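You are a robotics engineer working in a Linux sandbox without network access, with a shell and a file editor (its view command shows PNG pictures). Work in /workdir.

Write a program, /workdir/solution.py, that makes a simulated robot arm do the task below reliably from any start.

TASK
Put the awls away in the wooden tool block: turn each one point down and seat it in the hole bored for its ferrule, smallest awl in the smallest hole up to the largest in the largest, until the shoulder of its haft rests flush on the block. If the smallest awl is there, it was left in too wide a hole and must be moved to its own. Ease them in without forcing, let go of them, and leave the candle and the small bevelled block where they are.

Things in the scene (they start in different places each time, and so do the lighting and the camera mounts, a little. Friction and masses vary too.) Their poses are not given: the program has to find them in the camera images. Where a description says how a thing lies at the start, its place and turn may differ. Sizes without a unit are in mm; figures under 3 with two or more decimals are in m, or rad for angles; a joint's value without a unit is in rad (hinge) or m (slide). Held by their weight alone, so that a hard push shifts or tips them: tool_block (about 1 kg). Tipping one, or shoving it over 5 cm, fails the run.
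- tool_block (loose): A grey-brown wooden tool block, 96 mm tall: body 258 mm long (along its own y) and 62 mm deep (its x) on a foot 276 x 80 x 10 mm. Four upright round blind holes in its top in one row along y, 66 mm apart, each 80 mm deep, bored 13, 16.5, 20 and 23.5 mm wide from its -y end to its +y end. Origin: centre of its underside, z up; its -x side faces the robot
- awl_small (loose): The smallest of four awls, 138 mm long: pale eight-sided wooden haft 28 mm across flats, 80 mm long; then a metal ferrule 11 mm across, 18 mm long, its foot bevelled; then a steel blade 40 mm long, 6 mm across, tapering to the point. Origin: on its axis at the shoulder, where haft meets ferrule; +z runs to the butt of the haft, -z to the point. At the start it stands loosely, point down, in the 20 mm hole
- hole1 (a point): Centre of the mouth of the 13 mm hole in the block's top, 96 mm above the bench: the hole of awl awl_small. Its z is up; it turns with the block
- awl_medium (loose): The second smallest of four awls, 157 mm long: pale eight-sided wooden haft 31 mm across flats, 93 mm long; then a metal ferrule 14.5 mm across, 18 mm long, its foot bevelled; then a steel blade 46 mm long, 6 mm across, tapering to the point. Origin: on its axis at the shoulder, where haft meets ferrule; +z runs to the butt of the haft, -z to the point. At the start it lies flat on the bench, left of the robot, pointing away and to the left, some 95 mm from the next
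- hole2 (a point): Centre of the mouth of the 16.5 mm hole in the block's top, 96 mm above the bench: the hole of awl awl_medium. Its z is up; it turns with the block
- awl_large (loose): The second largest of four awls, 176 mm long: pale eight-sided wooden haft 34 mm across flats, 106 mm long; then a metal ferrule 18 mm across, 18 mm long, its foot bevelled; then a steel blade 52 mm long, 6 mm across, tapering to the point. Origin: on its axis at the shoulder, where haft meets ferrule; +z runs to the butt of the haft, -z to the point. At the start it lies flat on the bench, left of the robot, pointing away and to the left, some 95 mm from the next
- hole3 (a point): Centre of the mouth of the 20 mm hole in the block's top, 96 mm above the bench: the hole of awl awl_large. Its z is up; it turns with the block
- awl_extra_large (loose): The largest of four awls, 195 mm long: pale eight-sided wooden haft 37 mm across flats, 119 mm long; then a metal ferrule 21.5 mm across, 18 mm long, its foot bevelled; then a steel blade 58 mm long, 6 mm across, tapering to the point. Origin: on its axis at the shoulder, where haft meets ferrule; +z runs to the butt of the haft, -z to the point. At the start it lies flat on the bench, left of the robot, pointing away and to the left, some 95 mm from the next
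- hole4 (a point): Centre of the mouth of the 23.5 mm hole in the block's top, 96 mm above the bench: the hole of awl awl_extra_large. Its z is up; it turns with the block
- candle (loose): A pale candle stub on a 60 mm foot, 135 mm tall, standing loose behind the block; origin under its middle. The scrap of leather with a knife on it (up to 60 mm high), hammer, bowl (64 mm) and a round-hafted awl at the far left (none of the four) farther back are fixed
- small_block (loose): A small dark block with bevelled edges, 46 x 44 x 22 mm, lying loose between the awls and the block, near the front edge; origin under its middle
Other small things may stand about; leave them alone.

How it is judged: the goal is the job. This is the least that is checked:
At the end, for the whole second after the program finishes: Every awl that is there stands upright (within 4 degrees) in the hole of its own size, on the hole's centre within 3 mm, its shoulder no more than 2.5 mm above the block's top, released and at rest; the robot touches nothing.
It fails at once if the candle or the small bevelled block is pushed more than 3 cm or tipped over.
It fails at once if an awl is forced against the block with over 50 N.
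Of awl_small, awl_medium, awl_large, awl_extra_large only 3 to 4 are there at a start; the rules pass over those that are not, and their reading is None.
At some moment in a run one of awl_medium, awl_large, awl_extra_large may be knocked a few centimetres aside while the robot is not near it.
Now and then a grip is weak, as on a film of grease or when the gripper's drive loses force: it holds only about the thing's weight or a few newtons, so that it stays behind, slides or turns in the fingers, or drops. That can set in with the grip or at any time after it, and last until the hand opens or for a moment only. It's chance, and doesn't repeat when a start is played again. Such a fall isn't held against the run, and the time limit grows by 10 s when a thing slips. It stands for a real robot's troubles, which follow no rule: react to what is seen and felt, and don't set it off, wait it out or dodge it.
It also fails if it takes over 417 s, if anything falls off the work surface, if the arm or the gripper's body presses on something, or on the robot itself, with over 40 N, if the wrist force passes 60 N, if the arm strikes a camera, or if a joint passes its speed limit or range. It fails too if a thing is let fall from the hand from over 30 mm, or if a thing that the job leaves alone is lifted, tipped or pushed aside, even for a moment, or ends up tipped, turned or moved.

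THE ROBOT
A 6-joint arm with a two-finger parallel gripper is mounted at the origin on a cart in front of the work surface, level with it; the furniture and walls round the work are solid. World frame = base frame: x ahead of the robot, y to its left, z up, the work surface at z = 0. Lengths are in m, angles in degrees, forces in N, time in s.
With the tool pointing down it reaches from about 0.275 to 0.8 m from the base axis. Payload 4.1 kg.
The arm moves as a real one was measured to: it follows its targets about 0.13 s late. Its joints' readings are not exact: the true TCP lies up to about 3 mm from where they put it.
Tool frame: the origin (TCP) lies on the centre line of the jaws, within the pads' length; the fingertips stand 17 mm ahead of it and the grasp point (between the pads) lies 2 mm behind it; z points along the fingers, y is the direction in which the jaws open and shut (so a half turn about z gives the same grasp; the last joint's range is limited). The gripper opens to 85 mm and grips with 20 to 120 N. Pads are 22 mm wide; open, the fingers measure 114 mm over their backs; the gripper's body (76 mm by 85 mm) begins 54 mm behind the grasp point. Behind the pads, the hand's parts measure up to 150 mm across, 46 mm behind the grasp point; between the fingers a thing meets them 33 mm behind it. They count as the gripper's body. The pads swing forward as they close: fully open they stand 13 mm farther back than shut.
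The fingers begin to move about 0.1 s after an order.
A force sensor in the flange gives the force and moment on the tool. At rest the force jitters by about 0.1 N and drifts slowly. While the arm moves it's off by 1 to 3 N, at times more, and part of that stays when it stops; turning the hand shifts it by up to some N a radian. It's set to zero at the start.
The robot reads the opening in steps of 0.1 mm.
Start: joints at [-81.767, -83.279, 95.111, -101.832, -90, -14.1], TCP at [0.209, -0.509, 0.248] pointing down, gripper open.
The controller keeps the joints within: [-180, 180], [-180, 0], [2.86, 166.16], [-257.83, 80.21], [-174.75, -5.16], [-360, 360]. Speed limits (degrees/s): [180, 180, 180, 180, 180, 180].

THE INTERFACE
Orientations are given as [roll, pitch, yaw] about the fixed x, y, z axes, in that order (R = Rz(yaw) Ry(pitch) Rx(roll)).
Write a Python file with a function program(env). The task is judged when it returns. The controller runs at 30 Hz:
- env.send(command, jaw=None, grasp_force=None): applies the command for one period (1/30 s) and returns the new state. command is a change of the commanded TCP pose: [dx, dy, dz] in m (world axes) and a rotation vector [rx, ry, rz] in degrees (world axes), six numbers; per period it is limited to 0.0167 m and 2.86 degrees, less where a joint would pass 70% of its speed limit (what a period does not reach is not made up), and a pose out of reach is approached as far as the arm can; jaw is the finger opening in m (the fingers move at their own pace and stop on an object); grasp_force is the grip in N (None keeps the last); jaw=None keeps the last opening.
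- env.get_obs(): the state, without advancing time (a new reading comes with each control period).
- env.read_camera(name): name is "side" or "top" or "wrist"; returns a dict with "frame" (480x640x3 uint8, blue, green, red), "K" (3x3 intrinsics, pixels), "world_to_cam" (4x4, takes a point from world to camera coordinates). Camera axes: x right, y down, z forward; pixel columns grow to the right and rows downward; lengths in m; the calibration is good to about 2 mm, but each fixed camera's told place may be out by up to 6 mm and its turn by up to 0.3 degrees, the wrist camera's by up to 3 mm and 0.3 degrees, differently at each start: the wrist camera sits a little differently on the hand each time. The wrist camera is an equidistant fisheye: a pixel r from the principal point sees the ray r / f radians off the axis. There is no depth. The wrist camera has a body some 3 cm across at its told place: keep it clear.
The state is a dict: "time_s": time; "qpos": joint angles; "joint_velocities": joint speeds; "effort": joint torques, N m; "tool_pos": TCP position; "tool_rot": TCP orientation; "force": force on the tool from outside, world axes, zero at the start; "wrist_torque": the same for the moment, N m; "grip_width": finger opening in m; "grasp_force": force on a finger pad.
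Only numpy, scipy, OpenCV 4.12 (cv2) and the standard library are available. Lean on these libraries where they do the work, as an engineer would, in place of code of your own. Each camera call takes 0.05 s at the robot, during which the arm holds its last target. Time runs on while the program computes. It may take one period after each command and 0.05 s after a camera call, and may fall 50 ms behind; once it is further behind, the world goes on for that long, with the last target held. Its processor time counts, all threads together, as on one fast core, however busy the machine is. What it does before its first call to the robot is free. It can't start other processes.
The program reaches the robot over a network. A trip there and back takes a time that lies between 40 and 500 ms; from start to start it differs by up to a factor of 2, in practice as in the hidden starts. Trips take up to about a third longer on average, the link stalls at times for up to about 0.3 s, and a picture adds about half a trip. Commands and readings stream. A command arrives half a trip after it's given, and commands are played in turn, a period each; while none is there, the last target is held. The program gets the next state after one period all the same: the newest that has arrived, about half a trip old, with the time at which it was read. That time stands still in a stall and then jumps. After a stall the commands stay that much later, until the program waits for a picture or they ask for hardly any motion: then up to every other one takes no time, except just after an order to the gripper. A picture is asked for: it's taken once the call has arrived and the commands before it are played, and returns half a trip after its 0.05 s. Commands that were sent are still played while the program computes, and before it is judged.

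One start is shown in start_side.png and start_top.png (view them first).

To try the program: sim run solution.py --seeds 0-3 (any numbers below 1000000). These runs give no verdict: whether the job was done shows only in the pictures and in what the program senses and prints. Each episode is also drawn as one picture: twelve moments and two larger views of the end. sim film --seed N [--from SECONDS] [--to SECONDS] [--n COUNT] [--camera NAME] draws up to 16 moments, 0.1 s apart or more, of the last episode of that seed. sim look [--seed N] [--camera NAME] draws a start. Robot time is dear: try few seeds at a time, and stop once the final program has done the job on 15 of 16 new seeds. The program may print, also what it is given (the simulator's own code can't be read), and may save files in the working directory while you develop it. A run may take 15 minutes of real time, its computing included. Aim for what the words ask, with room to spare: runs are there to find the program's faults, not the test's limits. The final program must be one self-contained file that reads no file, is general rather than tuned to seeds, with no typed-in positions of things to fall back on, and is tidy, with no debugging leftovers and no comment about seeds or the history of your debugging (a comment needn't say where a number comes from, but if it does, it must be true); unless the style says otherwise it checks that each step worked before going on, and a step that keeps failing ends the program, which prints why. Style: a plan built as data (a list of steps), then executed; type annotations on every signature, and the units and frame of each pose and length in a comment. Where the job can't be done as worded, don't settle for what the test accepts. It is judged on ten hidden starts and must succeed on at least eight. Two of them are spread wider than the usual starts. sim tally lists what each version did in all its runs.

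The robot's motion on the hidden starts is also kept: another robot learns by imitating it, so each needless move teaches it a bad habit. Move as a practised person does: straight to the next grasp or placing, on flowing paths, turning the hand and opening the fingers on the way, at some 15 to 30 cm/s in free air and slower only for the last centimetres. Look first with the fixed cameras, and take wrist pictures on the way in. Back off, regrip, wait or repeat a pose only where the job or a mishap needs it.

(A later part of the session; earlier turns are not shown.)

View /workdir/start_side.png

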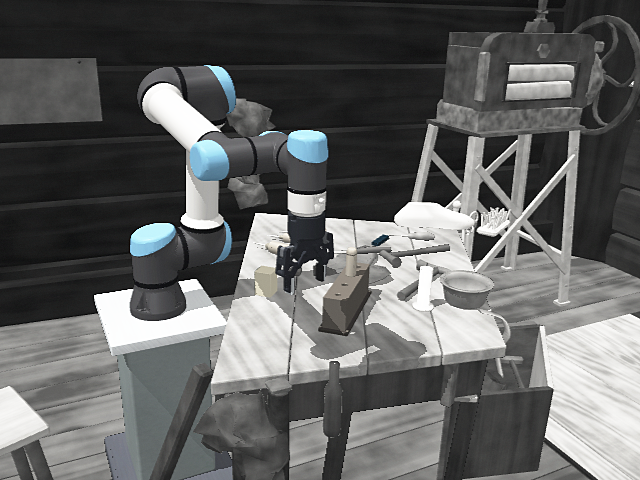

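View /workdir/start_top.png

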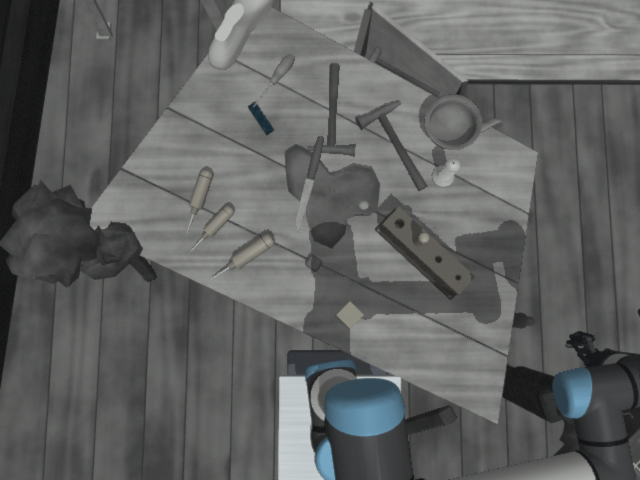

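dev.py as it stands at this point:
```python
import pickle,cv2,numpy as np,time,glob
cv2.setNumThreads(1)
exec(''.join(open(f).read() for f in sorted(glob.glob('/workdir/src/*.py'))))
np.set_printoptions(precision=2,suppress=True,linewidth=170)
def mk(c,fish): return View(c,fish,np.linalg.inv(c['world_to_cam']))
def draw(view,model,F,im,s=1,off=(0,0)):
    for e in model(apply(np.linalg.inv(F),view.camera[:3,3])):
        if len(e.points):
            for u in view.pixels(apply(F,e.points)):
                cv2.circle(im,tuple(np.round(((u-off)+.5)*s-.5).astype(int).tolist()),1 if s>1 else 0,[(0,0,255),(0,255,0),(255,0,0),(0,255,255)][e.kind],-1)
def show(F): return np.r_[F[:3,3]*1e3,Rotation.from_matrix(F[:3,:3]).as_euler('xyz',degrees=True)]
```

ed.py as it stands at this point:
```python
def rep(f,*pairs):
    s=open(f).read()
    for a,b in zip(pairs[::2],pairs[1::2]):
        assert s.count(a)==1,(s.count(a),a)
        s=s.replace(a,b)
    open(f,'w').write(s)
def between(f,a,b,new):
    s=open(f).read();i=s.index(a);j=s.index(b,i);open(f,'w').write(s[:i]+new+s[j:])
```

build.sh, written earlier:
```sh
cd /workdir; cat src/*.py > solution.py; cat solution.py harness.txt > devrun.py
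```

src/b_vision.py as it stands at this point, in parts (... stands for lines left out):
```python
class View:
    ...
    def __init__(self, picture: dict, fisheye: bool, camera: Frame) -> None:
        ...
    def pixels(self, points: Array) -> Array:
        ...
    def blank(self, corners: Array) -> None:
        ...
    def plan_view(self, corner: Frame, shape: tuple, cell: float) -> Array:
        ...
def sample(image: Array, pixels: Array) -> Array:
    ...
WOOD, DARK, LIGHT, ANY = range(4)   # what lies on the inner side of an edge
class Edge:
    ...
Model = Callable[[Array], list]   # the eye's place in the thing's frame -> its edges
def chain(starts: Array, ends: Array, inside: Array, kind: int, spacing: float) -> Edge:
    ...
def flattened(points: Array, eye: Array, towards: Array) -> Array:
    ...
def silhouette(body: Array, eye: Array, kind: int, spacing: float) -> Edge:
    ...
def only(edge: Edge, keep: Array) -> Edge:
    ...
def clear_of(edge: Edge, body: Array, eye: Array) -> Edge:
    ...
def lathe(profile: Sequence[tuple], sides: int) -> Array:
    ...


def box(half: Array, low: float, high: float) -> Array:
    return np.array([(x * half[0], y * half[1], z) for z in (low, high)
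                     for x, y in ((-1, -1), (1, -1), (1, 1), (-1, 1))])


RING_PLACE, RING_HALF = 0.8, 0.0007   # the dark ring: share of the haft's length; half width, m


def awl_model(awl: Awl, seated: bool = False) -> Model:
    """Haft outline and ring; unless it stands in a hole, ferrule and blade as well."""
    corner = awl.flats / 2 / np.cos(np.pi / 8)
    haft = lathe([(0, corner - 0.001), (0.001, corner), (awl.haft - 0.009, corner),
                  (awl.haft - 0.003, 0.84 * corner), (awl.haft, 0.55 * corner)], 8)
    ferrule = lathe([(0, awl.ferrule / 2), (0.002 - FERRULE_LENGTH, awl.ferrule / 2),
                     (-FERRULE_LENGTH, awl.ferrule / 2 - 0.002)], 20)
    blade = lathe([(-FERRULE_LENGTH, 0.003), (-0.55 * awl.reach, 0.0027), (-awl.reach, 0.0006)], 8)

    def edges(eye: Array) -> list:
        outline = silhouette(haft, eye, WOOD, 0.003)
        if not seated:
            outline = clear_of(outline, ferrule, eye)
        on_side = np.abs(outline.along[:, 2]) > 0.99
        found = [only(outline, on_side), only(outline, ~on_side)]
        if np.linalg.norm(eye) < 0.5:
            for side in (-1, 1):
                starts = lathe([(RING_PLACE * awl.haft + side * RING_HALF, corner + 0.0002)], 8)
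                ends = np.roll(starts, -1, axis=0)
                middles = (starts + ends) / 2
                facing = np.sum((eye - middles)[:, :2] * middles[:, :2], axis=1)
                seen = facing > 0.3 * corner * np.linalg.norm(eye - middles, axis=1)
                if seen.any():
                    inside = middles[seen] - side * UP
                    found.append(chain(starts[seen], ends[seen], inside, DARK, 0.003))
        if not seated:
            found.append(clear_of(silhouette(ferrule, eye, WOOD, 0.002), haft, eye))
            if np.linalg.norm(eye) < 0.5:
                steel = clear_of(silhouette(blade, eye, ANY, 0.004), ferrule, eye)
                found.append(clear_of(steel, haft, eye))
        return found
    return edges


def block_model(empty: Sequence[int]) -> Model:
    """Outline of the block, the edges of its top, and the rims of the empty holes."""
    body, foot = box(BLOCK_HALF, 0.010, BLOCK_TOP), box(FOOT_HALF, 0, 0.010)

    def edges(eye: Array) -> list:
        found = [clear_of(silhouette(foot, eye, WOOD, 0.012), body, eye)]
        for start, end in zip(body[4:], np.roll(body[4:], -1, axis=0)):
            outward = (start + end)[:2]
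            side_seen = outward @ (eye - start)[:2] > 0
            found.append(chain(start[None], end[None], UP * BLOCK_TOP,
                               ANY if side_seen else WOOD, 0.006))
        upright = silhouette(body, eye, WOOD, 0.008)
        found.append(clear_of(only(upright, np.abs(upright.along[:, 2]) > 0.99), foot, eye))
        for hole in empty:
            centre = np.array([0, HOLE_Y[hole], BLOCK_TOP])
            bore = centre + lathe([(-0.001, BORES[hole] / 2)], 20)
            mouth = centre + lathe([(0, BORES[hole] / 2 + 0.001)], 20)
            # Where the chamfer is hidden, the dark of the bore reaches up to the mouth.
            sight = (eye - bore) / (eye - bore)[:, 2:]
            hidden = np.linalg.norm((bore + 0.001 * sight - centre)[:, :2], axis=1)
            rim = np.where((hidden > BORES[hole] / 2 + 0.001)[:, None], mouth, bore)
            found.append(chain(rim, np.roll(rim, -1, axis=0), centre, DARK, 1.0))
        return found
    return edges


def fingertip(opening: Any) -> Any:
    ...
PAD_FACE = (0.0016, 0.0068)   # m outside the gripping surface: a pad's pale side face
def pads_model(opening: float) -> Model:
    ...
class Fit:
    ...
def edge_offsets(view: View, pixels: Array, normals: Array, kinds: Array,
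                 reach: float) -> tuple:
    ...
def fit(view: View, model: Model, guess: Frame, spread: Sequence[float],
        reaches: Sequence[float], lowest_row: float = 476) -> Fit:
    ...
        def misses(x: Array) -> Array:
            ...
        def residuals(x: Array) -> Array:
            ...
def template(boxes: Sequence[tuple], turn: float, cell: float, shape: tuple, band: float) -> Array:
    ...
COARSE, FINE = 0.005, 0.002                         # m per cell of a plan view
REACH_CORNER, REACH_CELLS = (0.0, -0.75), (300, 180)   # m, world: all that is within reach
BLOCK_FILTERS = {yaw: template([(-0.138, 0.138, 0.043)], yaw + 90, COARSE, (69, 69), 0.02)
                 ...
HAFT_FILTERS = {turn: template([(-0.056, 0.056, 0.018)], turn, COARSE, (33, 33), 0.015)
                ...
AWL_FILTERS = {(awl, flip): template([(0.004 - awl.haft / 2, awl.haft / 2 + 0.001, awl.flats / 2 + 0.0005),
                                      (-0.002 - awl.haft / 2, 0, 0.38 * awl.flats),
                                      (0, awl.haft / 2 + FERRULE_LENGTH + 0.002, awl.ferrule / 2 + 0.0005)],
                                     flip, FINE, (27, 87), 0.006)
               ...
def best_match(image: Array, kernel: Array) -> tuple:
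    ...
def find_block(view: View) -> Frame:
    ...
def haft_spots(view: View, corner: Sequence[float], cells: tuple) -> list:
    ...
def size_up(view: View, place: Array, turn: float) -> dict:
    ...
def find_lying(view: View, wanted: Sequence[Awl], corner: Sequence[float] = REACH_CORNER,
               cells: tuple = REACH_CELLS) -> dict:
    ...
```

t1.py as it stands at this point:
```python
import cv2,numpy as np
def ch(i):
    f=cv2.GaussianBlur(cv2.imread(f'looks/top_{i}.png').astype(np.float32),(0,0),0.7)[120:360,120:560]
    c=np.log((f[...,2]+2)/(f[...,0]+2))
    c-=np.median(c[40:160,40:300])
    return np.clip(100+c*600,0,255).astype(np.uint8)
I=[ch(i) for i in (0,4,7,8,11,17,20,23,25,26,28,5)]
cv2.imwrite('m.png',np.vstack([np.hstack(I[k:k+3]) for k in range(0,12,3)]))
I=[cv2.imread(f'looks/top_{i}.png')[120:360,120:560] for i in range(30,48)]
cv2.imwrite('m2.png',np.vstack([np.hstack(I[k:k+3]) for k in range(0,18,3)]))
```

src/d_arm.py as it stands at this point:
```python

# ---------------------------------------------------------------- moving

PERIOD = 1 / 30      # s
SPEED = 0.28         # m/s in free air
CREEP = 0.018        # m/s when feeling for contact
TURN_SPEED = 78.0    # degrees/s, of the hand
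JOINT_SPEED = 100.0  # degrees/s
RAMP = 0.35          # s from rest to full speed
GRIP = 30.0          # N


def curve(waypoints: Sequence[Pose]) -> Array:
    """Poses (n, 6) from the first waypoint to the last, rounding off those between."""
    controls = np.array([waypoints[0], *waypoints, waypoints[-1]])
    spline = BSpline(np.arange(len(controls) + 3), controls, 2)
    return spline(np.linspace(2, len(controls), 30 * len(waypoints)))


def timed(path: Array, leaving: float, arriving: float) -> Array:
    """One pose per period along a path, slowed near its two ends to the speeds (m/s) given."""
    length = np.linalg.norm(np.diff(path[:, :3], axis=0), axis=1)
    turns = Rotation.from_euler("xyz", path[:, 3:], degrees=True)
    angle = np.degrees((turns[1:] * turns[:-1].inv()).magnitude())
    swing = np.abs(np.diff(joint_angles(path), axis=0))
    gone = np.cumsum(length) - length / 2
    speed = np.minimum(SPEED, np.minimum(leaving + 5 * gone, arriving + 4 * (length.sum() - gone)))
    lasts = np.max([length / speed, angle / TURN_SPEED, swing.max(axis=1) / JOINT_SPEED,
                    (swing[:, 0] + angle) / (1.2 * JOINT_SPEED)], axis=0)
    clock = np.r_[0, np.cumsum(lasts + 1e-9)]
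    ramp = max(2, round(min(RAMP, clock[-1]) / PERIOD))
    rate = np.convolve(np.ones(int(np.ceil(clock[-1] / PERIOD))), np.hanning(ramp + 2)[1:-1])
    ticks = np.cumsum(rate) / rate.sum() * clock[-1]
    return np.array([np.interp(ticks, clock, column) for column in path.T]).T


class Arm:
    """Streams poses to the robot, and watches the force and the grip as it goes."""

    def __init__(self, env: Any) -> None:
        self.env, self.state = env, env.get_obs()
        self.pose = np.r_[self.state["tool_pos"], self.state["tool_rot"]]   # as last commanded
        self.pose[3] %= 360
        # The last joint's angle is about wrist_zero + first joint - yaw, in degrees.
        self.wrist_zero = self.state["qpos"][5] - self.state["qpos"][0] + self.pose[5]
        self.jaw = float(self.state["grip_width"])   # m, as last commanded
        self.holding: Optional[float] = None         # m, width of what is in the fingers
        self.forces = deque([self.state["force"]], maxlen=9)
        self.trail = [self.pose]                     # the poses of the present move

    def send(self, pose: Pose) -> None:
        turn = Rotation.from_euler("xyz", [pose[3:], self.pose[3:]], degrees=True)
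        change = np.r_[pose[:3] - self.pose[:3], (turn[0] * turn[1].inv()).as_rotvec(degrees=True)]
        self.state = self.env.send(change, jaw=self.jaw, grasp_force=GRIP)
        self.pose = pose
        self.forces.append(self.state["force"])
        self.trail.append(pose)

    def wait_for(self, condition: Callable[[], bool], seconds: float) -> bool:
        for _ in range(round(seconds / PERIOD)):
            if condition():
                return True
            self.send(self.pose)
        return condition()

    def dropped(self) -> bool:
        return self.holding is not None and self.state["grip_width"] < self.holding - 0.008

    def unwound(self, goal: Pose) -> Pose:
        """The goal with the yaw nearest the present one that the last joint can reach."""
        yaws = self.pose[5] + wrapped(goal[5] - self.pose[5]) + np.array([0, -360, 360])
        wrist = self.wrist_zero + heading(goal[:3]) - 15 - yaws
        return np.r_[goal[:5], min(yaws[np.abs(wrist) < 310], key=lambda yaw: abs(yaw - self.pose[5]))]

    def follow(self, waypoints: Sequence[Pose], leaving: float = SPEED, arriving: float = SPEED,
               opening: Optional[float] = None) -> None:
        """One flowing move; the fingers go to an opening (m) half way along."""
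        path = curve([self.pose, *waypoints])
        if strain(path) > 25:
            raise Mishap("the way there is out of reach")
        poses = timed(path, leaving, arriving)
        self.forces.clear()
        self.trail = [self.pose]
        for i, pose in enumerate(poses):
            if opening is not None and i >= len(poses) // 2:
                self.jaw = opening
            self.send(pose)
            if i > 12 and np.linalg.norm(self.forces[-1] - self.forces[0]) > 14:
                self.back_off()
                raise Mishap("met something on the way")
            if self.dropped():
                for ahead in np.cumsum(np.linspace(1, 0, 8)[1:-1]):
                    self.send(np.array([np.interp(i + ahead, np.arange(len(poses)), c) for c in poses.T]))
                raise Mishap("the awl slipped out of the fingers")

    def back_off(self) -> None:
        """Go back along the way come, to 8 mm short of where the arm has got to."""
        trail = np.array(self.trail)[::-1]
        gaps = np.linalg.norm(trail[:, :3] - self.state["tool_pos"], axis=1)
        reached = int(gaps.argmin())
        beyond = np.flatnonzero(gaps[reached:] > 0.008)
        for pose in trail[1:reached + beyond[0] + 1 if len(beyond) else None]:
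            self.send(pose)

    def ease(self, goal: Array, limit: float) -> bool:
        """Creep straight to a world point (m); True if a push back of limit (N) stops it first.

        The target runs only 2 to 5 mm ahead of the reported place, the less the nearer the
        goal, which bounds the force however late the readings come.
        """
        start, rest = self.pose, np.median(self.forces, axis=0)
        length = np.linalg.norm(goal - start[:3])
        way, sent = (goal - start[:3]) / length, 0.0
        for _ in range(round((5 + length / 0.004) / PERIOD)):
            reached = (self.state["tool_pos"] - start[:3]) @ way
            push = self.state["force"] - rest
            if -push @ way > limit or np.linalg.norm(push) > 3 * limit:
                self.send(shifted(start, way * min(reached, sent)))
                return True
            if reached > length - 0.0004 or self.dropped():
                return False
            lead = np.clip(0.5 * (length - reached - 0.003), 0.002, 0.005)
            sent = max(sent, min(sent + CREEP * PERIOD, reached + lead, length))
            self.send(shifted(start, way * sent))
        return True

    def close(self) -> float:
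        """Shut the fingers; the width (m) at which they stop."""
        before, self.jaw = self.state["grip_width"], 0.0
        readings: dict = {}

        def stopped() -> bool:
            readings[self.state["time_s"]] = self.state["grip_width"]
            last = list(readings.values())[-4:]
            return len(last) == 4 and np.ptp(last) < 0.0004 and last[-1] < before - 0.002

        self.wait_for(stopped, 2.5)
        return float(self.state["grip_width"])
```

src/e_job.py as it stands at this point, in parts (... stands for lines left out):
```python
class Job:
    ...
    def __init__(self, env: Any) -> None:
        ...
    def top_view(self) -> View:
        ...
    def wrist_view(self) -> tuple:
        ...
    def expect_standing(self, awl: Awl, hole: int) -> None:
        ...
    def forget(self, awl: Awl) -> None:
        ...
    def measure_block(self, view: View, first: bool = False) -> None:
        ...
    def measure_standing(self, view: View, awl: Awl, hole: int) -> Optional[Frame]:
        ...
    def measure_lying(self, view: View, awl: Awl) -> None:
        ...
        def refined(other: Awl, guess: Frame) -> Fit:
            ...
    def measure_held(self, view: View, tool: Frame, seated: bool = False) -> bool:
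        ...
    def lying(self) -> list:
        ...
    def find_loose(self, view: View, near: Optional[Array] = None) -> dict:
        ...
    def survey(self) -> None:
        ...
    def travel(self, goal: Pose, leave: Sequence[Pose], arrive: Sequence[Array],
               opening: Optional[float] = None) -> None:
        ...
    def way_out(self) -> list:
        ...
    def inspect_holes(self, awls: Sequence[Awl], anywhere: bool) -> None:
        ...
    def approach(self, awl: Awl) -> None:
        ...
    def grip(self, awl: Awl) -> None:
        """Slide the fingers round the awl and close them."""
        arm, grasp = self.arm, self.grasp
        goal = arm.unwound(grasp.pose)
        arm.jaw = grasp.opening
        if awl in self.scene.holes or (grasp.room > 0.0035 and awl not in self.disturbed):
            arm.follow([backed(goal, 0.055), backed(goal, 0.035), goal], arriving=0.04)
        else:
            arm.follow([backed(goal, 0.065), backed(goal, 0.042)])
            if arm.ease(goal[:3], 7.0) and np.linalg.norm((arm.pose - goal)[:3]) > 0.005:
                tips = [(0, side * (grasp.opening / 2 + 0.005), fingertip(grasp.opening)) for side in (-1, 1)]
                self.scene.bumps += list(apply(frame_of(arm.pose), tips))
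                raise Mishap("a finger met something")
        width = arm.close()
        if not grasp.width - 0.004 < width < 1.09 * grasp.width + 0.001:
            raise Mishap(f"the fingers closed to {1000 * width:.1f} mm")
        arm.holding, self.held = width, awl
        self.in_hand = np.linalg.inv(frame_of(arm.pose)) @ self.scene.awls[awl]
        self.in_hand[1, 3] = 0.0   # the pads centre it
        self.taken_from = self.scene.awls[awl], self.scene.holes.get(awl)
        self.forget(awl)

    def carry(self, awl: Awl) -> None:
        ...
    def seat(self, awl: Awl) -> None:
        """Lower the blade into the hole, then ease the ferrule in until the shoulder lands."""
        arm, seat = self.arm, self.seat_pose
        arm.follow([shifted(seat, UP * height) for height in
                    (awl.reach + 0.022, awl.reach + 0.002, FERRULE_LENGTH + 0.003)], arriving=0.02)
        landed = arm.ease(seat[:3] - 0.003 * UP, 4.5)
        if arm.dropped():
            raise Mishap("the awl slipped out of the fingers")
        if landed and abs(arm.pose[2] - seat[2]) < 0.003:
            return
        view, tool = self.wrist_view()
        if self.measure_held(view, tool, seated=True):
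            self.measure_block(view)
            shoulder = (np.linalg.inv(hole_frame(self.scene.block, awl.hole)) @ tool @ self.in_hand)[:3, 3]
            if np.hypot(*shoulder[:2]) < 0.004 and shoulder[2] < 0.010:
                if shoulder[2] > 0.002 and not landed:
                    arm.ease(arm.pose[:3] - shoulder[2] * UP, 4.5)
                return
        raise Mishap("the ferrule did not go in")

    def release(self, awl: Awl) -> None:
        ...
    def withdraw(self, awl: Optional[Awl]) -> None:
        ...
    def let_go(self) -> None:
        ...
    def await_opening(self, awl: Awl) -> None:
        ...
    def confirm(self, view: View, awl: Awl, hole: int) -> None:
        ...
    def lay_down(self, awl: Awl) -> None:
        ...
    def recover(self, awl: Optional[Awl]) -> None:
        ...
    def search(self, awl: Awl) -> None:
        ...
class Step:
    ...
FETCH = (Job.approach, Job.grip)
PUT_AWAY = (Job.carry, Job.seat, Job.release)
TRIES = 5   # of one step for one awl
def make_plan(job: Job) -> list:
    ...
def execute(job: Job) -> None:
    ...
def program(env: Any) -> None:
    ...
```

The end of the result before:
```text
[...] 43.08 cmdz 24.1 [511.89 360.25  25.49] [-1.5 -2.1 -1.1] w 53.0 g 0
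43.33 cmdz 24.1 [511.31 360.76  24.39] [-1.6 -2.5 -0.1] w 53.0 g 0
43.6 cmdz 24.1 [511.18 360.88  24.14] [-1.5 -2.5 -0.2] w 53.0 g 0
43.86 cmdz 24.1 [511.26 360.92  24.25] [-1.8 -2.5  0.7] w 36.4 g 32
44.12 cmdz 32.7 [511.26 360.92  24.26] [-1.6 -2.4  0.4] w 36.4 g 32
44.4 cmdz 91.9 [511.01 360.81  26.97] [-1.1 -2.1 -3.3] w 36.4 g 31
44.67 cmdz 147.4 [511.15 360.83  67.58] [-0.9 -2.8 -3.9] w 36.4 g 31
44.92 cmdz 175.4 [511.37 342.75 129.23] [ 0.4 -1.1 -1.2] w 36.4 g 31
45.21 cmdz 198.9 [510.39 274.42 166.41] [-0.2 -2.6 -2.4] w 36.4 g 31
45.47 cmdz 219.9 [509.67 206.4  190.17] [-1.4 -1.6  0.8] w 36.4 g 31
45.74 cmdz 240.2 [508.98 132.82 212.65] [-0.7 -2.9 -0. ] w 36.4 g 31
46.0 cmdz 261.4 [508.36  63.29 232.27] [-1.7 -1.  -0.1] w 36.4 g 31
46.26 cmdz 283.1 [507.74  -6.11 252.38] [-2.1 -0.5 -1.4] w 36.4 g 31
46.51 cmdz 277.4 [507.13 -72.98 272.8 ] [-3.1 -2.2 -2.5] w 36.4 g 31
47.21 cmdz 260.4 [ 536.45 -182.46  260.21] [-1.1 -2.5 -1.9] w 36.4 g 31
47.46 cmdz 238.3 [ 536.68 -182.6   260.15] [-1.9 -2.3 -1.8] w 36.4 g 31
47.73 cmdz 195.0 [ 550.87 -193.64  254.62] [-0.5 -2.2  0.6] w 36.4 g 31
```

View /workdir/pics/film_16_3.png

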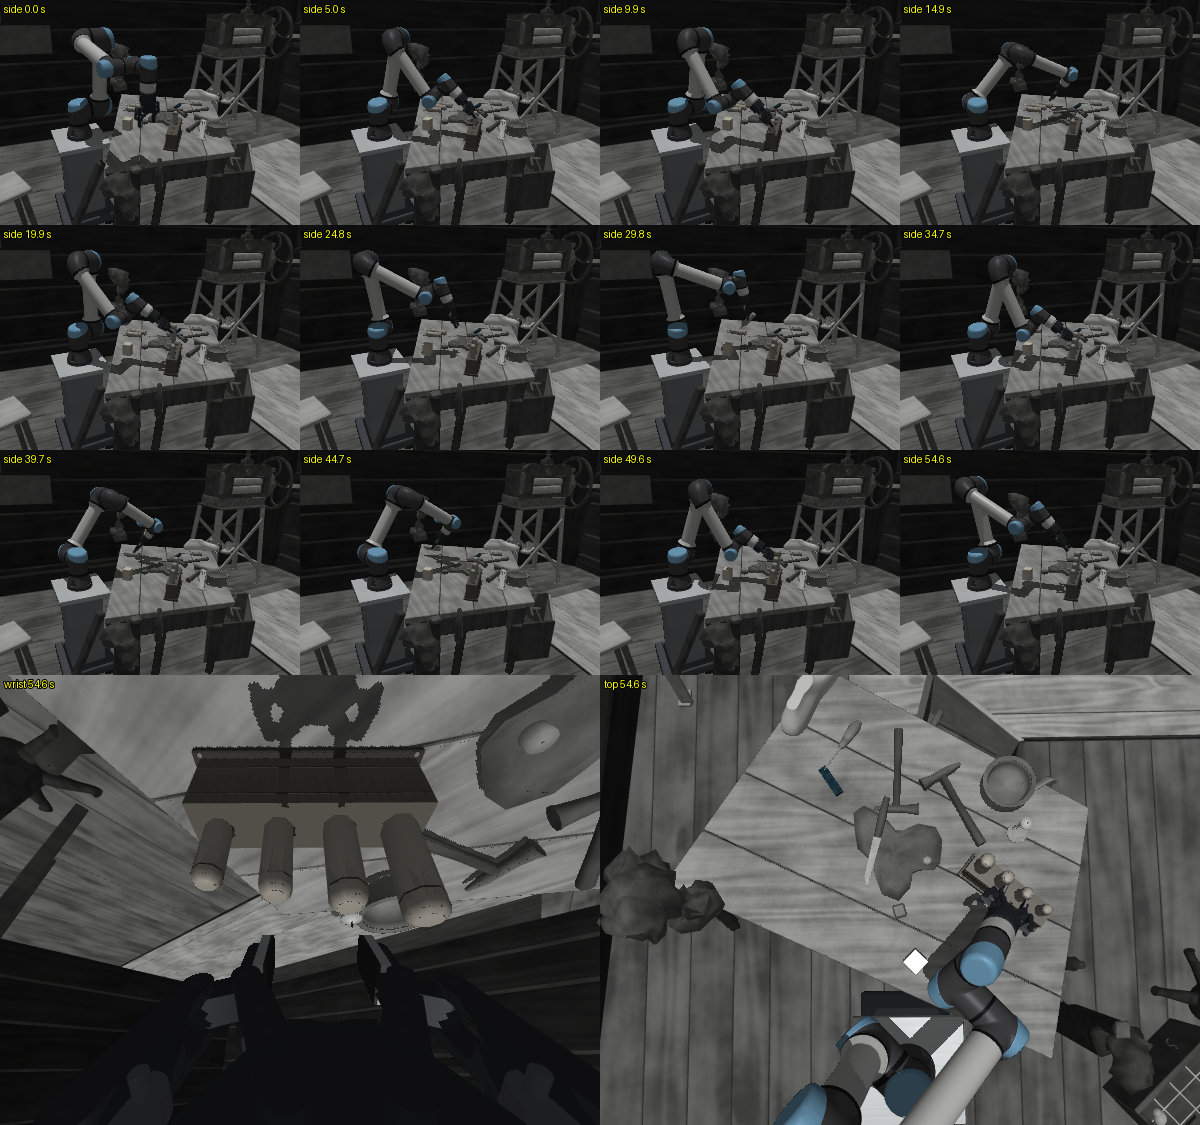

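```bash
cd /workdir; cat > t7.py <<'E'
from dev import *
ims=[]
for fn in ['d/run_224971515.pkl','d/run_224978860.pkl']:
  LOG,PICS,FITS,EV=pickle.load(open(fn,'rb'))
  for i,A in zip((3,6,9,12),AWLS):
    f=[f for f in FITS if f[0]==i and f[1][:3]=='awl'][0];v=View(PICS[i][1],True,f[5]);F=f[4]
    print(A.hole,'fit-guess',show(np.linalg.inv(f[3])@F))
    if fn[-7:]=='515.pkl':
        # rectify on the awl's own yz plane
        im=cv2.resize(PICS[i][1]['frame'],None,fx=4,fy=4,interpolation=cv2.INTER_CUBIC);im=(255*(im/255)**.7).astype(np.uint8);draw(v,awl_model(A),F,im,4)
        u=v.pixels(F[None,:3,3])[0].astype(int);y0=max(0,u[1]-130);ims.append(im[y0*4:(y0+280)*4,(u[0]-60)*4:(u[0]+60)*4])
cv2.imwrite('m.png',np.hstack(ims))
LOG,PICS,FITS,EV=pickle.load(open('d/run_224971515.pkl','rb'))
cv2.imwrite('m2.png',cv2.resize(np.hstack([PICS[i][1]['frame'][140:340,140:340] for i in (1,4,7,10)]),None,fx=2,fy=2))
E
python3 t7.py
```

View /workdir/m.png

View /workdir/m2.png

```text
0 fit-guess [-0.31 -0.34  0.91  0.14 -0.68 -0.58]
1 fit-guess [ 0.27  0.21 -0.31 -0.09 -0.21 -1.15]
2 fit-guess [-0.55  0.14 -0.79  0.13 -0.16 -0.45]
3 fit-guess [-1.01  0.14 -1.23  0.08 -0.47 -0.68]
0 fit-guess [-1.95 -1.51  1.14  0.06  0.65 -1.59]
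1 fit-guess [ 1.46  0.1   0.27 -0.29  0.45 -1.2 ]
2 fit-guess [ 0.12 -0.14 -0.39 -0.2   0.07 -0.43]
3 fit-guess [-0.47  0.03 -0.51 -0.22  0.04 -1.5 ]
```

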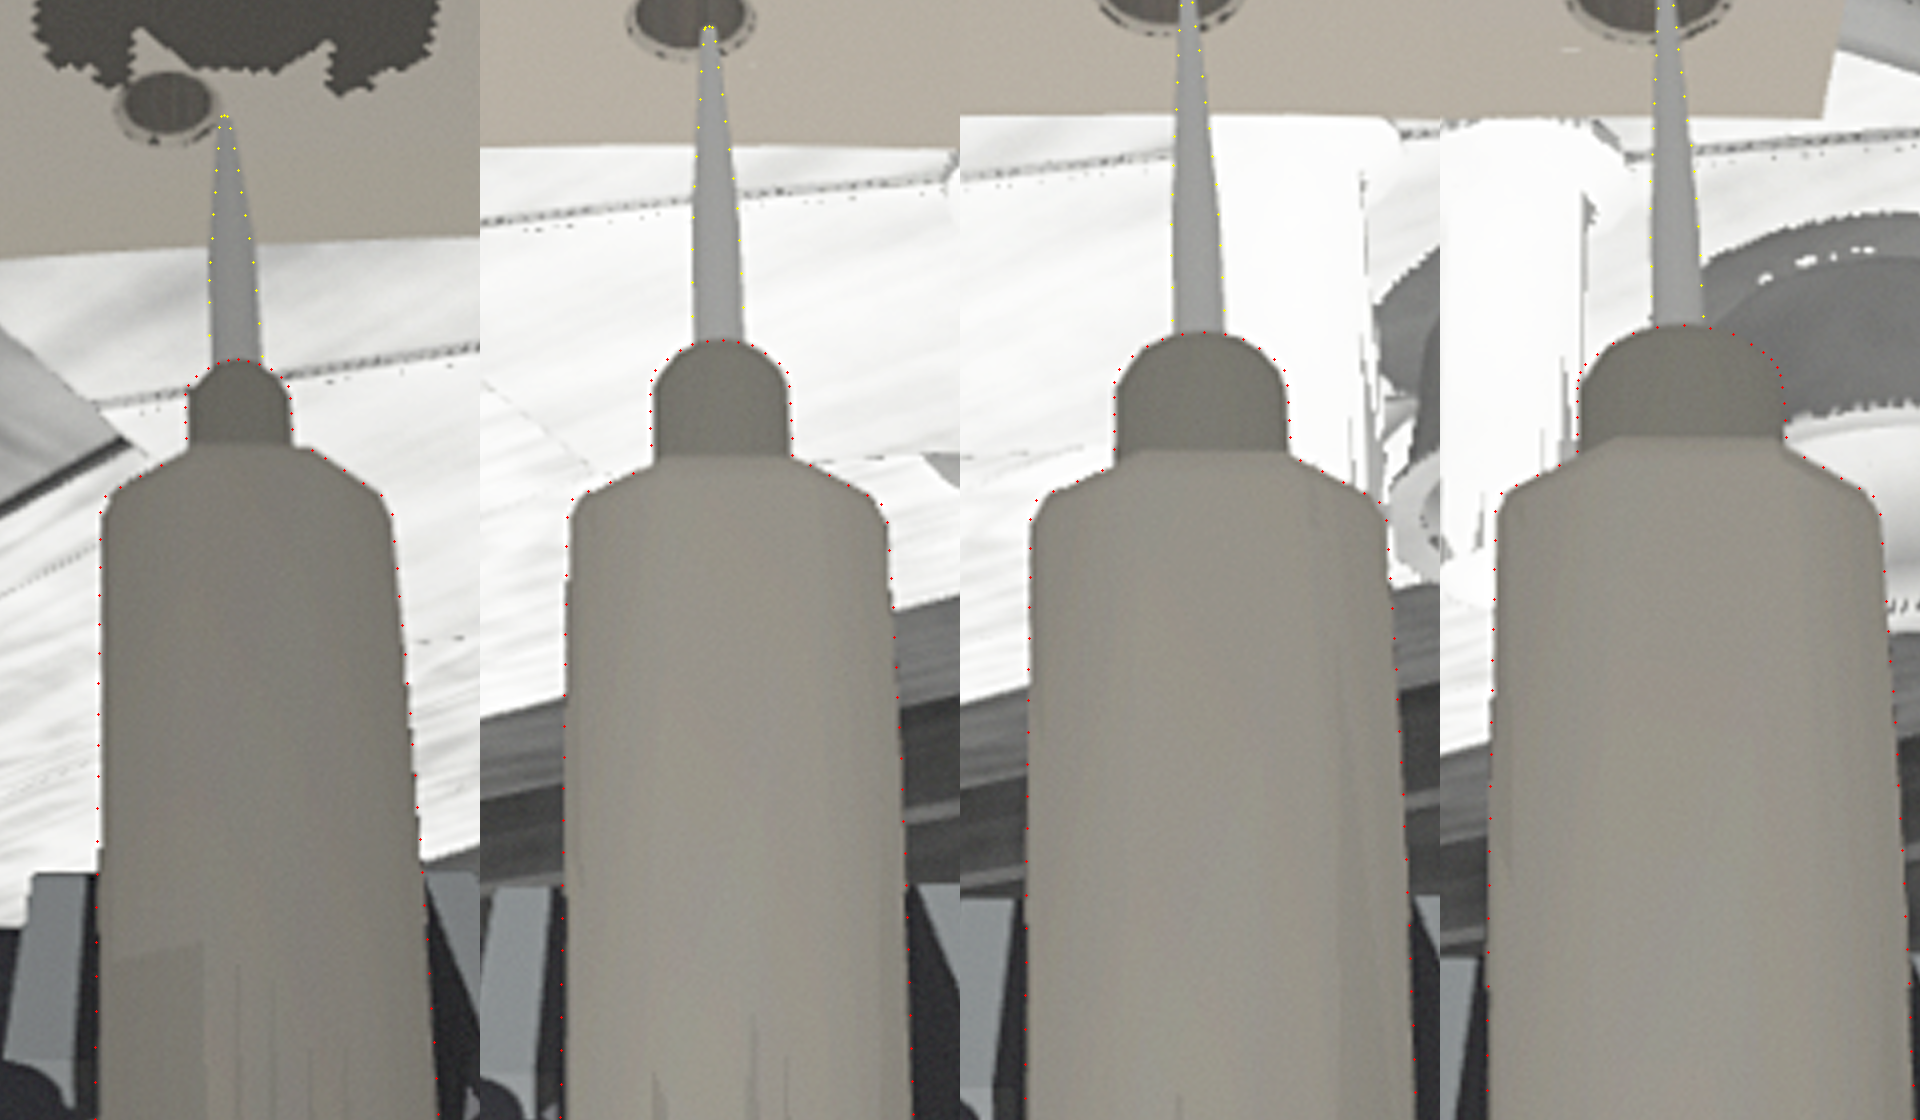

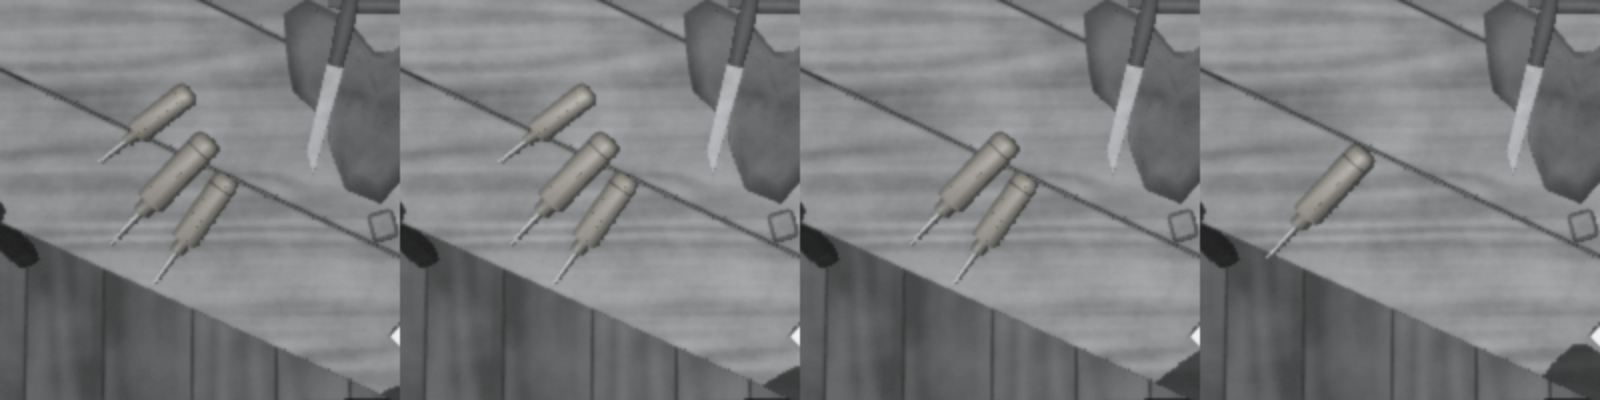

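```bash
cd /workdir; sim film --seed 3 --from 26 --to 34 --n 12 --camera top; cat > t8.py <<'E'
from dev import *
import dev,re
src=open('src/b_vision.py').read();src=src[src.index('def awl_model'):src.index('def block_model')]
data=[]
for fn in ['d/run_224971515.pkl','d/run_224978860.pkl']:
  LOG,PICS,FITS,EV=pickle.load(open(fn,'rb'))
  for i,A in zip((3,6,9,12),AWLS):
    f=[f for f in FITS if f[0]==i and f[1][:3]=='awl'][0];data.append((View(PICS[i][1],True,f[5]),A,f[4]))
oe=dev.edge_offsets;last=[]
def eo(*a):
    r=oe(*a);last[:]=[r];return r
dev.edge_offsets=eo
def run(ch=.001,bz=.002,br=.002,rp=.8,bl=.55,tip=.0006):
    s=src.replace('[(0, corner - 0.001), (0.001, corner)',f'[(0, corner - {ch}), ({ch}, corner)').replace('(0.002 - FERRULE_LENGTH',f'({bz} - FERRULE_LENGTH').replace('awl.ferrule / 2 - 0.002',f'awl.ferrule / 2 - {br}').replace('RING_PLACE',str(rp)).replace('-0.55 *',f'-{bl} *').replace('0.0006)',f'{tip})')
    exec(s,dev.__dict__);c=[];d=[]
    for v,A,F in data:
        f=fit(v,dev.awl_model(A),F,(.002,.002,.002,1.5,1.5,3),(3,2,2,2),290);o,ok=last[0];c.append(np.mean(np.log1p((o[ok]/.5)**2)));d.append(show(np.linalg.inv(F)@f.frame)[[0,2]])
    return round(np.mean(c),3),np.array(d).T
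for kw in [{},dict(ch=.0015),dict(ch=.002),dict(ch=.0025),dict(bz=.003,br=.003),dict(bz=.003,br=.002),dict(bz=.0025,br=.0025),dict(bz=.0015,br=.0015),dict(rp=.795),dict(rp=.805),dict(bl=.6),dict(bl=.5),dict(tip=.0008)]:
    c,d=run(**kw);print(kw,c,d.mean(1))
E
python3 t8.py
cat > t9.py <<'E'
from dev import *
c=dict(pickle.load(open('d/p0.pkl','rb'))['top']);out=[]
def ring(turn,h=.0175):
    y,x=(np.mgrid[:31,:31]-15)*.002;cs,sn=np.cos(np.radians(turn)),np.sin(np.radians(turn));d=(np.abs(cs*x+sn*y)**6+np.abs(cs*y-sn*x)**6)**(1/6)
    return d-h
for i in range(140):
    c['frame']=cv2.imread(f'looks/top_{i}.png');v=mk(c,False);v.warmth=np.log(v.grey+5)
    P=v.plan_view(frame((.2,-.2,.018)),(250,200),.002)
    best=None
    for t in range(0,90,15):
        d=ring(t);dark=np.exp(-(d/.002)**2);inn=np.exp(-((d+.007)/.003)**2);o=np.exp(-((d-.007)/.003)**2)
        y,x=np.mgrid[:31,:31]-15;q=((np.degrees(np.arctan2(y,x))-t+45)//90)%4;R=[]
        for k in range(4):
            m=q==k;K=lambda w:(w*m/(w*m).sum()).astype(np.float32)
            R+=[cv2.filter2D(P,-1,K(inn)-K(dark)),cv2.filter2D(P,-1,K(o)-K(dark))]
        R=np.sort(R,0)[1];best=R if best is None else np.maximum(best,R)
    _,s,_,loc=cv2.minMaxLoc(best);cv2.circle(best,loc,15,0,-1)
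    u=v.pixels(np.array([[.2+loc[0]*.002,-.2+loc[1]*.002,.018]]))[0].astype(int)
    im=cv2.resize(c['frame'][u[1]-20:u[1]+20,u[0]-20:u[0]+20],None,fx=3,fy=3);out.append(cv2.putText(im,'%.2f %.2f'%(s,best.max()),(2,15),0,.5,(0,255,255),1))
cv2.imwrite('m.png',np.vstack([np.hstack(out[k:k+14]) for k in range(0,140,14)]))
E
python3 t9.py
```

View /workdir/m.png

```text
picture: /workdir/pics/part_0_3.png
{} 0.489 [-0.05  0.02]
{'ch': 0.0015} 0.527 [ 0.02 -0.08]
{'ch': 0.002} 0.593 [ 0.03 -0.14]
{'ch': 0.0025} 0.662 [ 0.05 -0.03]
{'bz': 0.003, 'br': 0.003} 0.542 [ 0.09 -0.15]
{'bz': 0.003, 'br': 0.002} 0.391 [-0.06  0.01]
{'bz': 0.0025, 'br': 0.0025} 0.494 [ 0.06 -0.11]
{'bz': 0.0015, 'br': 0.0015} 0.553 [0.02 0.08]
{'rp': 0.795} 0.54 [0.04 0.25]
{'rp': 0.805} 0.48 [-0.05 -0.23]
{'bl': 0.6} 0.46 [-0.08  0.  ]
{'bl': 0.5} 0.525 [-0.03  0.04]
{'tip': 0.0008} 0.46 [-0.08  0.02]
```

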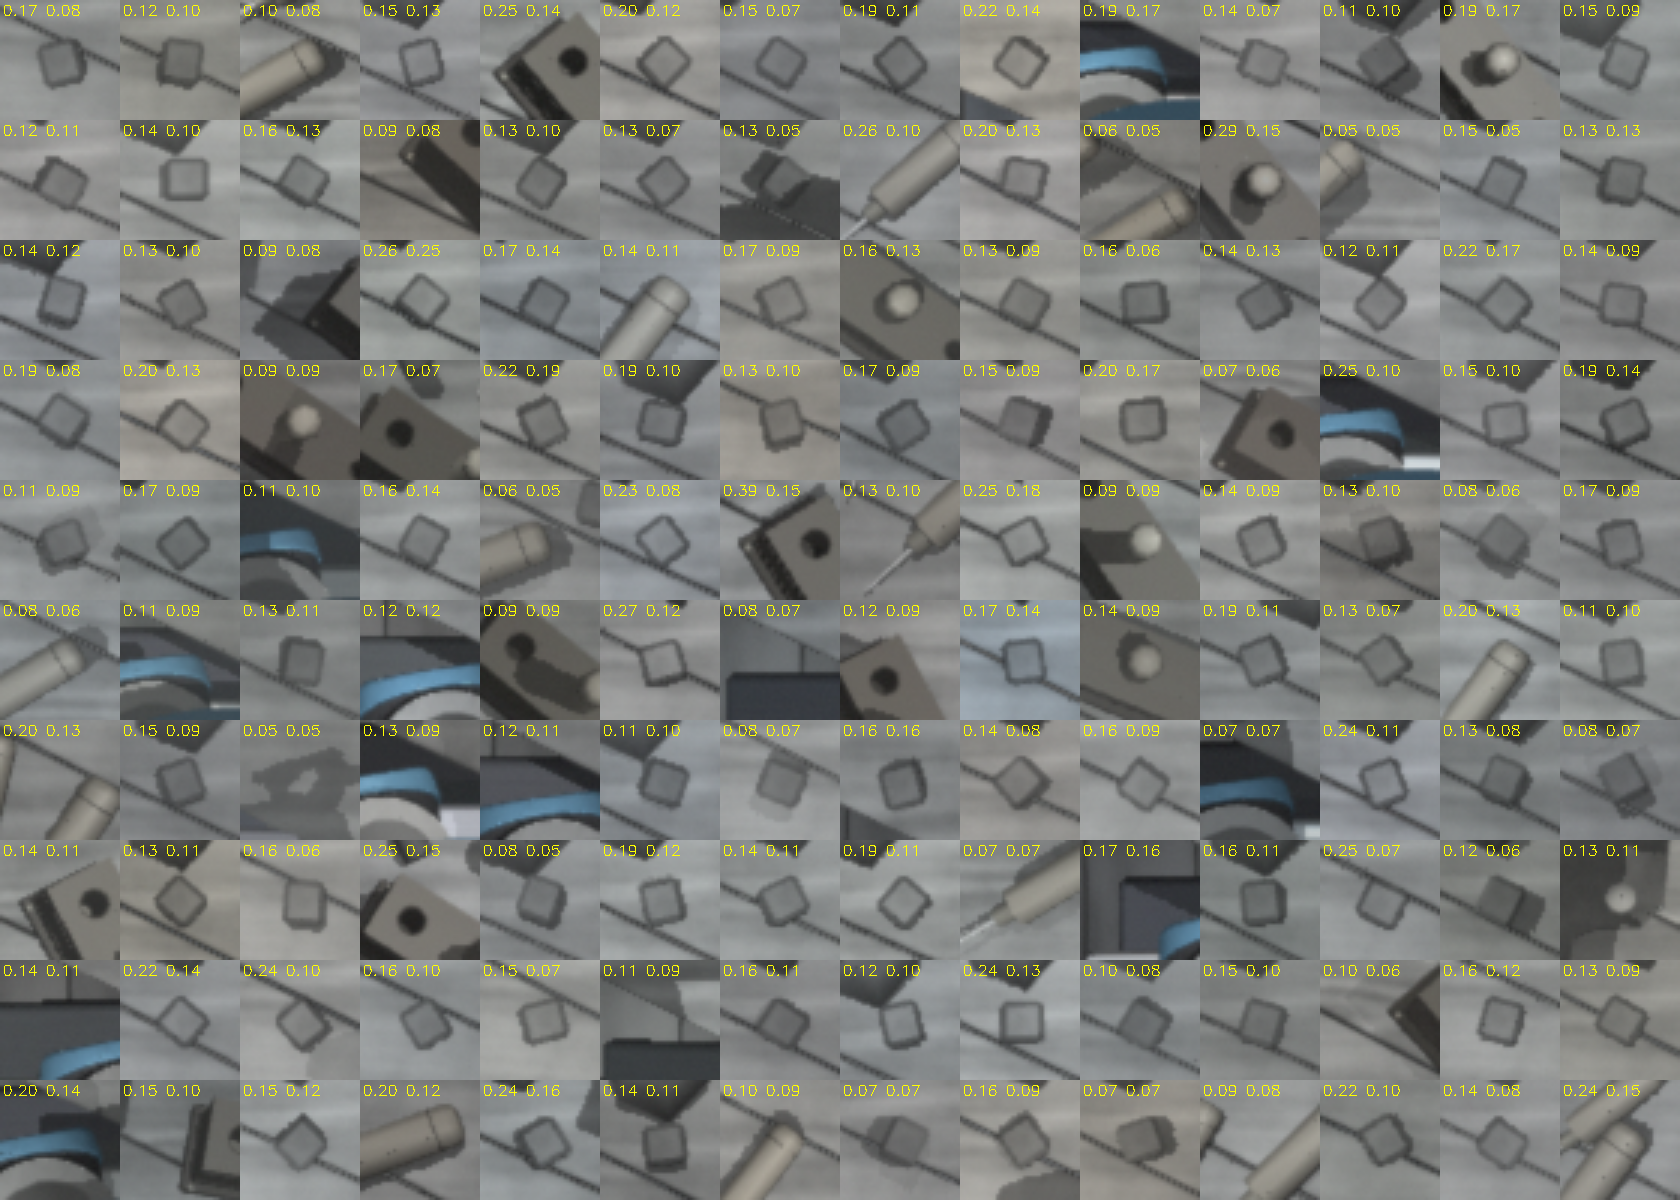

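View /workdir/pics/part_0_3.png

```bash
cd /workdir; python3 - <<'E'
from ed import *
rep('src/b_vision.py',"(0.002 - FERRULE_LENGTH","(0.003 - FERRULE_LENGTH","(-0.55 * awl.reach, 0.0027), (-awl.reach, 0.0006)","(-0.6 * awl.reach, 0.0027), (-awl.reach, 0.0007)")
between('src/d_arm.py','    def ease(','        start, rest','''    def ease(self, goal: Array, limit: float, last_lead: float = LEAD) -> bool:
        """Creep straight to a world point (m); True if a push back of limit (N) stops it first.

        The target runs only LEAD ahead of the reported place, and last_lead (m) near the goal,
        which bounds the force however late the readings come.
        """
''')
rep('src/d_arm.py',"0.002, 0.005)","last_lead, LEAD)","TURN_SPEED =","LEAD = 0.005         # m; the arm gives about 1 mm for 6 N\nTURN_SPEED =","length - reached - 0.003","length - reached - 0.004")
rep('src/e_job.py',"0.003 * UP, 4.5)","0.0025 * UP, 4.5, 0.002)","shoulder[2] * UP, 4.5)","shoulder[2] * UP, 4.5, 0.002)","[backed(goal, 0.065), backed(goal, 0.042)])","[backed(goal, 0.06), backed(goal, 0.036)], arriving=0.04)","landed and abs(arm.pose[2] - seat[2]) < 0.003","landed and arm.pose[2] - seat[2] < 0.0035")
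E
sh build.sh; sim run devrun.py --seeds 7,8,25,42,106,110 | grep -v drawn
```

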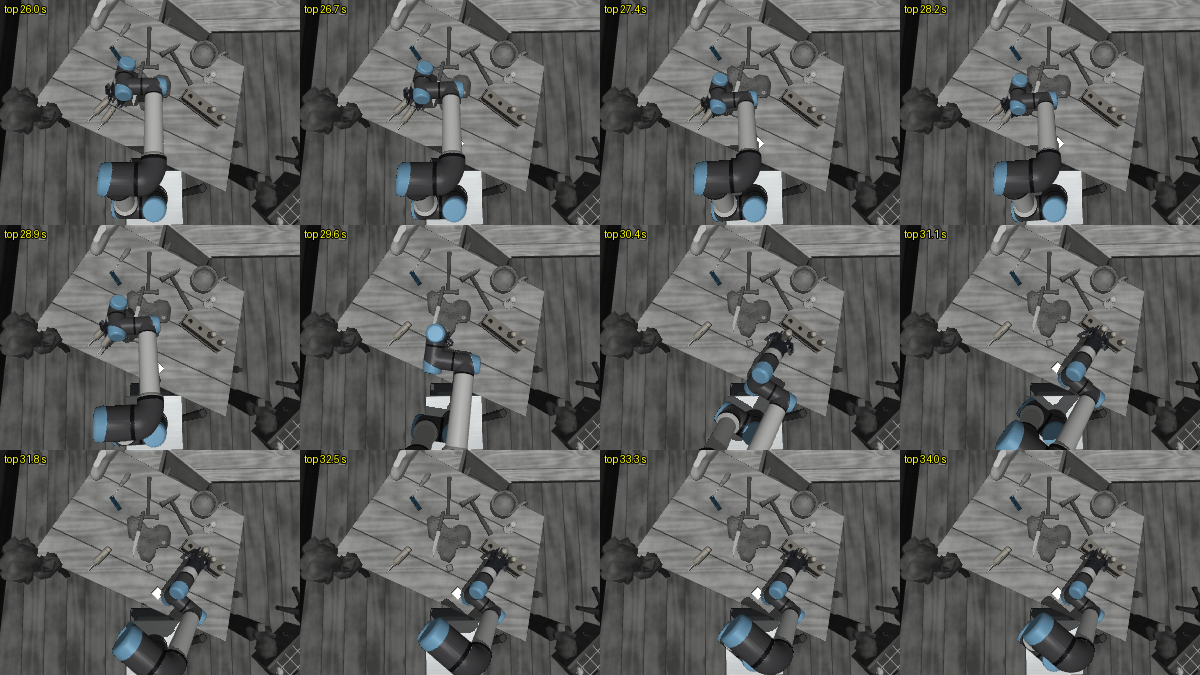

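```text
seed 7: ran (43.45 s, 1.62 s of it while the program computed)
  peaks (forces smoothed over 0.04 s; joint_speed as a share of its limit): {'wrist_N': 13.17, 'joint_speed': 0.62}
  printed:
      seat 0 dz 1.7 rpy [ 179.8   45.7 -233.8] t 11.2 Fxy before contact 3.0
      seat 1 dz 1.2 rpy [ 180.    55.3 -236.7] t 24.6 Fxy before contact 2.1
      seat 2 dz 0.1 rpy [ 179.8   55.6 -236.8] t 36.9 Fxy before contact 3.6
    39.7 s, withdraw: not every awl stands home
    Seated: small awl, medium awl, large awl
      final [(1, [0.9, -0.4, -0.8]), (2, [0.3, 0.1, -0.4]), (0, [1.4, -0.5, -0.6])]
    d/run_225174538.pkl mount [-0.3  0.5  0.9]
seed 8: ran (57.15 s, 0.76 s of it while the program computed)
  peaks (forces smoothed over 0.04 s; joint_speed as a share of its limit): {'wrist_N': 18.77, 'joint_speed': 0.62}
  printed:
      seat 0 dz 2.1 rpy [ 180.2   46.2 -174.7] t 11.9 Fxy before contact 3.1
    19.1 s, carry (medium awl): the awl slipped out of the fingers
      seat 1 dz 1.6 rpy [ 181.    55.2 -247.2] t 35.0 Fxy before contact 2.9
      seat 3 dz 1.7 rpy [ 180.6   55.4 -227.5] t 52.2 Fxy before contact 2.8
    Seated: small awl, medium awl, extra large awl
      final [(0, [0.6, -0.3, -0.3]), (1, [0.5, -0.9, -0.1]), (3, [0.5, -0.6, 0.5])]
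    d/run_225203929.pkl mount [0. 0. 0.]
seed 25: ran (52.69 s, 0.72 s of it while the program computed)
  peaks (forces smoothed over 0.04 s; joint_speed as a share of its limit): {'wrist_N': 13.08, 'joint_speed': 0.54}
  printed:
      seat 0 dz 1.0 rpy [179.7  45.7 102. ] t 10.6 Fxy before contact 2.6
      seat 1 dz 1.0 rpy [180.   55.4 112.2] t 23.8 Fxy before contact 2.6
      seat 2 dz 0.8 rpy [180.1  55.4 112.3] t 35.9 Fxy before contact 2.2
      seat 3 dz 0.8 rpy [180.   55.5 112.2] t 48.8 Fxy before contact 2.2
    Seated: small awl, medium awl, large awl, extra large awl
      final [(1, [1.2, -0.3, -0.4]), (3, [0.4, 0.2, -0.2]), (2, [0.9, 0.3, -0.1]), (0, [0.4, -0.5, -0.3])]
    d/run_225187561.pkl mount [1.  1.5 0.1]
seed 42: ran (37.13 s, 0.72 s of it while the program computed)
  peaks (forces smoothed over 0.04 s; joint_speed as a share of its limit): {'wrist_N': 17.94, 'joint_speed': 0.69}
  printed:
      seat 0 dz 1.7 rpy [ 179.7   45.9 -217.7] t 10.1 Fxy before contact 2.0
      seat 1 dz 1.4 rpy [ 180.3   55.4 -247.7] t 22.0 Fxy before contact 3.5
      seat 3 dz 1.4 rpy [ 180.    55.5 -227.9] t 33.1 Fxy before contact 3.2
    Seated: small awl, medium awl, extra large awl
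      final [(0, [1.4, -1.3, -0.4]), (1, [0.7, -0.5, -0.2]), (3, [1.2, -0.2, -0.2])]
    d/run_225155751.pkl mount [0.  0.9 0.2]
seed 106: ran (72.45 s, 1.24 s of it while the program computed)
  peaks (forces smoothed over 0.04 s; joint_speed as a share of its limit): {'wrist_N': 20.72, 'joint_speed': 0.68}
  printed:
      seat 0 dz 1.7 rpy [ 179.9   45.5 -228.4] t 11.9 Fxy before contact 2.7
      seat 2 dz 0.5 rpy [ 179.9   55.6 -228.5] t 24.5 Fxy before contact 2.5
      seat 3 dz 1.0 rpy [ 180.2   55.5 -218.2] t 37.7 Fxy before contact 3.8
    44.1 s, carry (medium awl): the awl slipped out of the fingers
      seat 1 dz 1.7 rpy [ 180.3   55.3 -198.1] t 59.8 Fxy before contact 3.0
    62.9 s, withdraw: not every awl stands home
    The medium awl cannot be found; going on without it.
    Seated: small awl, large awl, extra large awl
      final [(3, [0.8, 0.9, -0.8]), (0, [1.8, -1.4, -0.6]), (2, [0.3, 0.6, -0.6])]
    d/run_225340958.pkl mount [-0.5 -0.7  0.6]
seed 110: ran (59.82 s, 1.46 s of it while the program computed)
  peaks (forces smoothed over 0.04 s; joint_speed as a share of its limit): {'wrist_N': 15.94, 'joint_speed': 0.61}
  printed:
      seat 0 dz 1.6 rpy [ 180.3   45.7 -192.9] t 11.3 Fxy before contact 2.4
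      seat 1 dz 1.0 rpy [ 180.1   55.3 -207.2] t 24.6 Fxy before contact 2.1
      seat 2 dz 1.0 rpy [ 180.2   55.4 -207.3] t 37.5 Fxy before contact 3.3
      seat 3 dz 1.3 rpy [ 180.2   53.3 -207.3] t 53.3 Fxy before contact 3.2
    56.0 s, withdraw: not every awl stands home
    Seated: small awl, medium awl, large awl, extra large awl
      final [(0, [1.7, -0.6, -0.4]), (1, [1.6, -0.2, -0.4]), (3, [1.4, 0.5, -0.2]), (2, [1.1, 0.9, -0.3])]
    d/run_225295297.pkl mount [ 1.4 -0.3  1.3]
6 run
```

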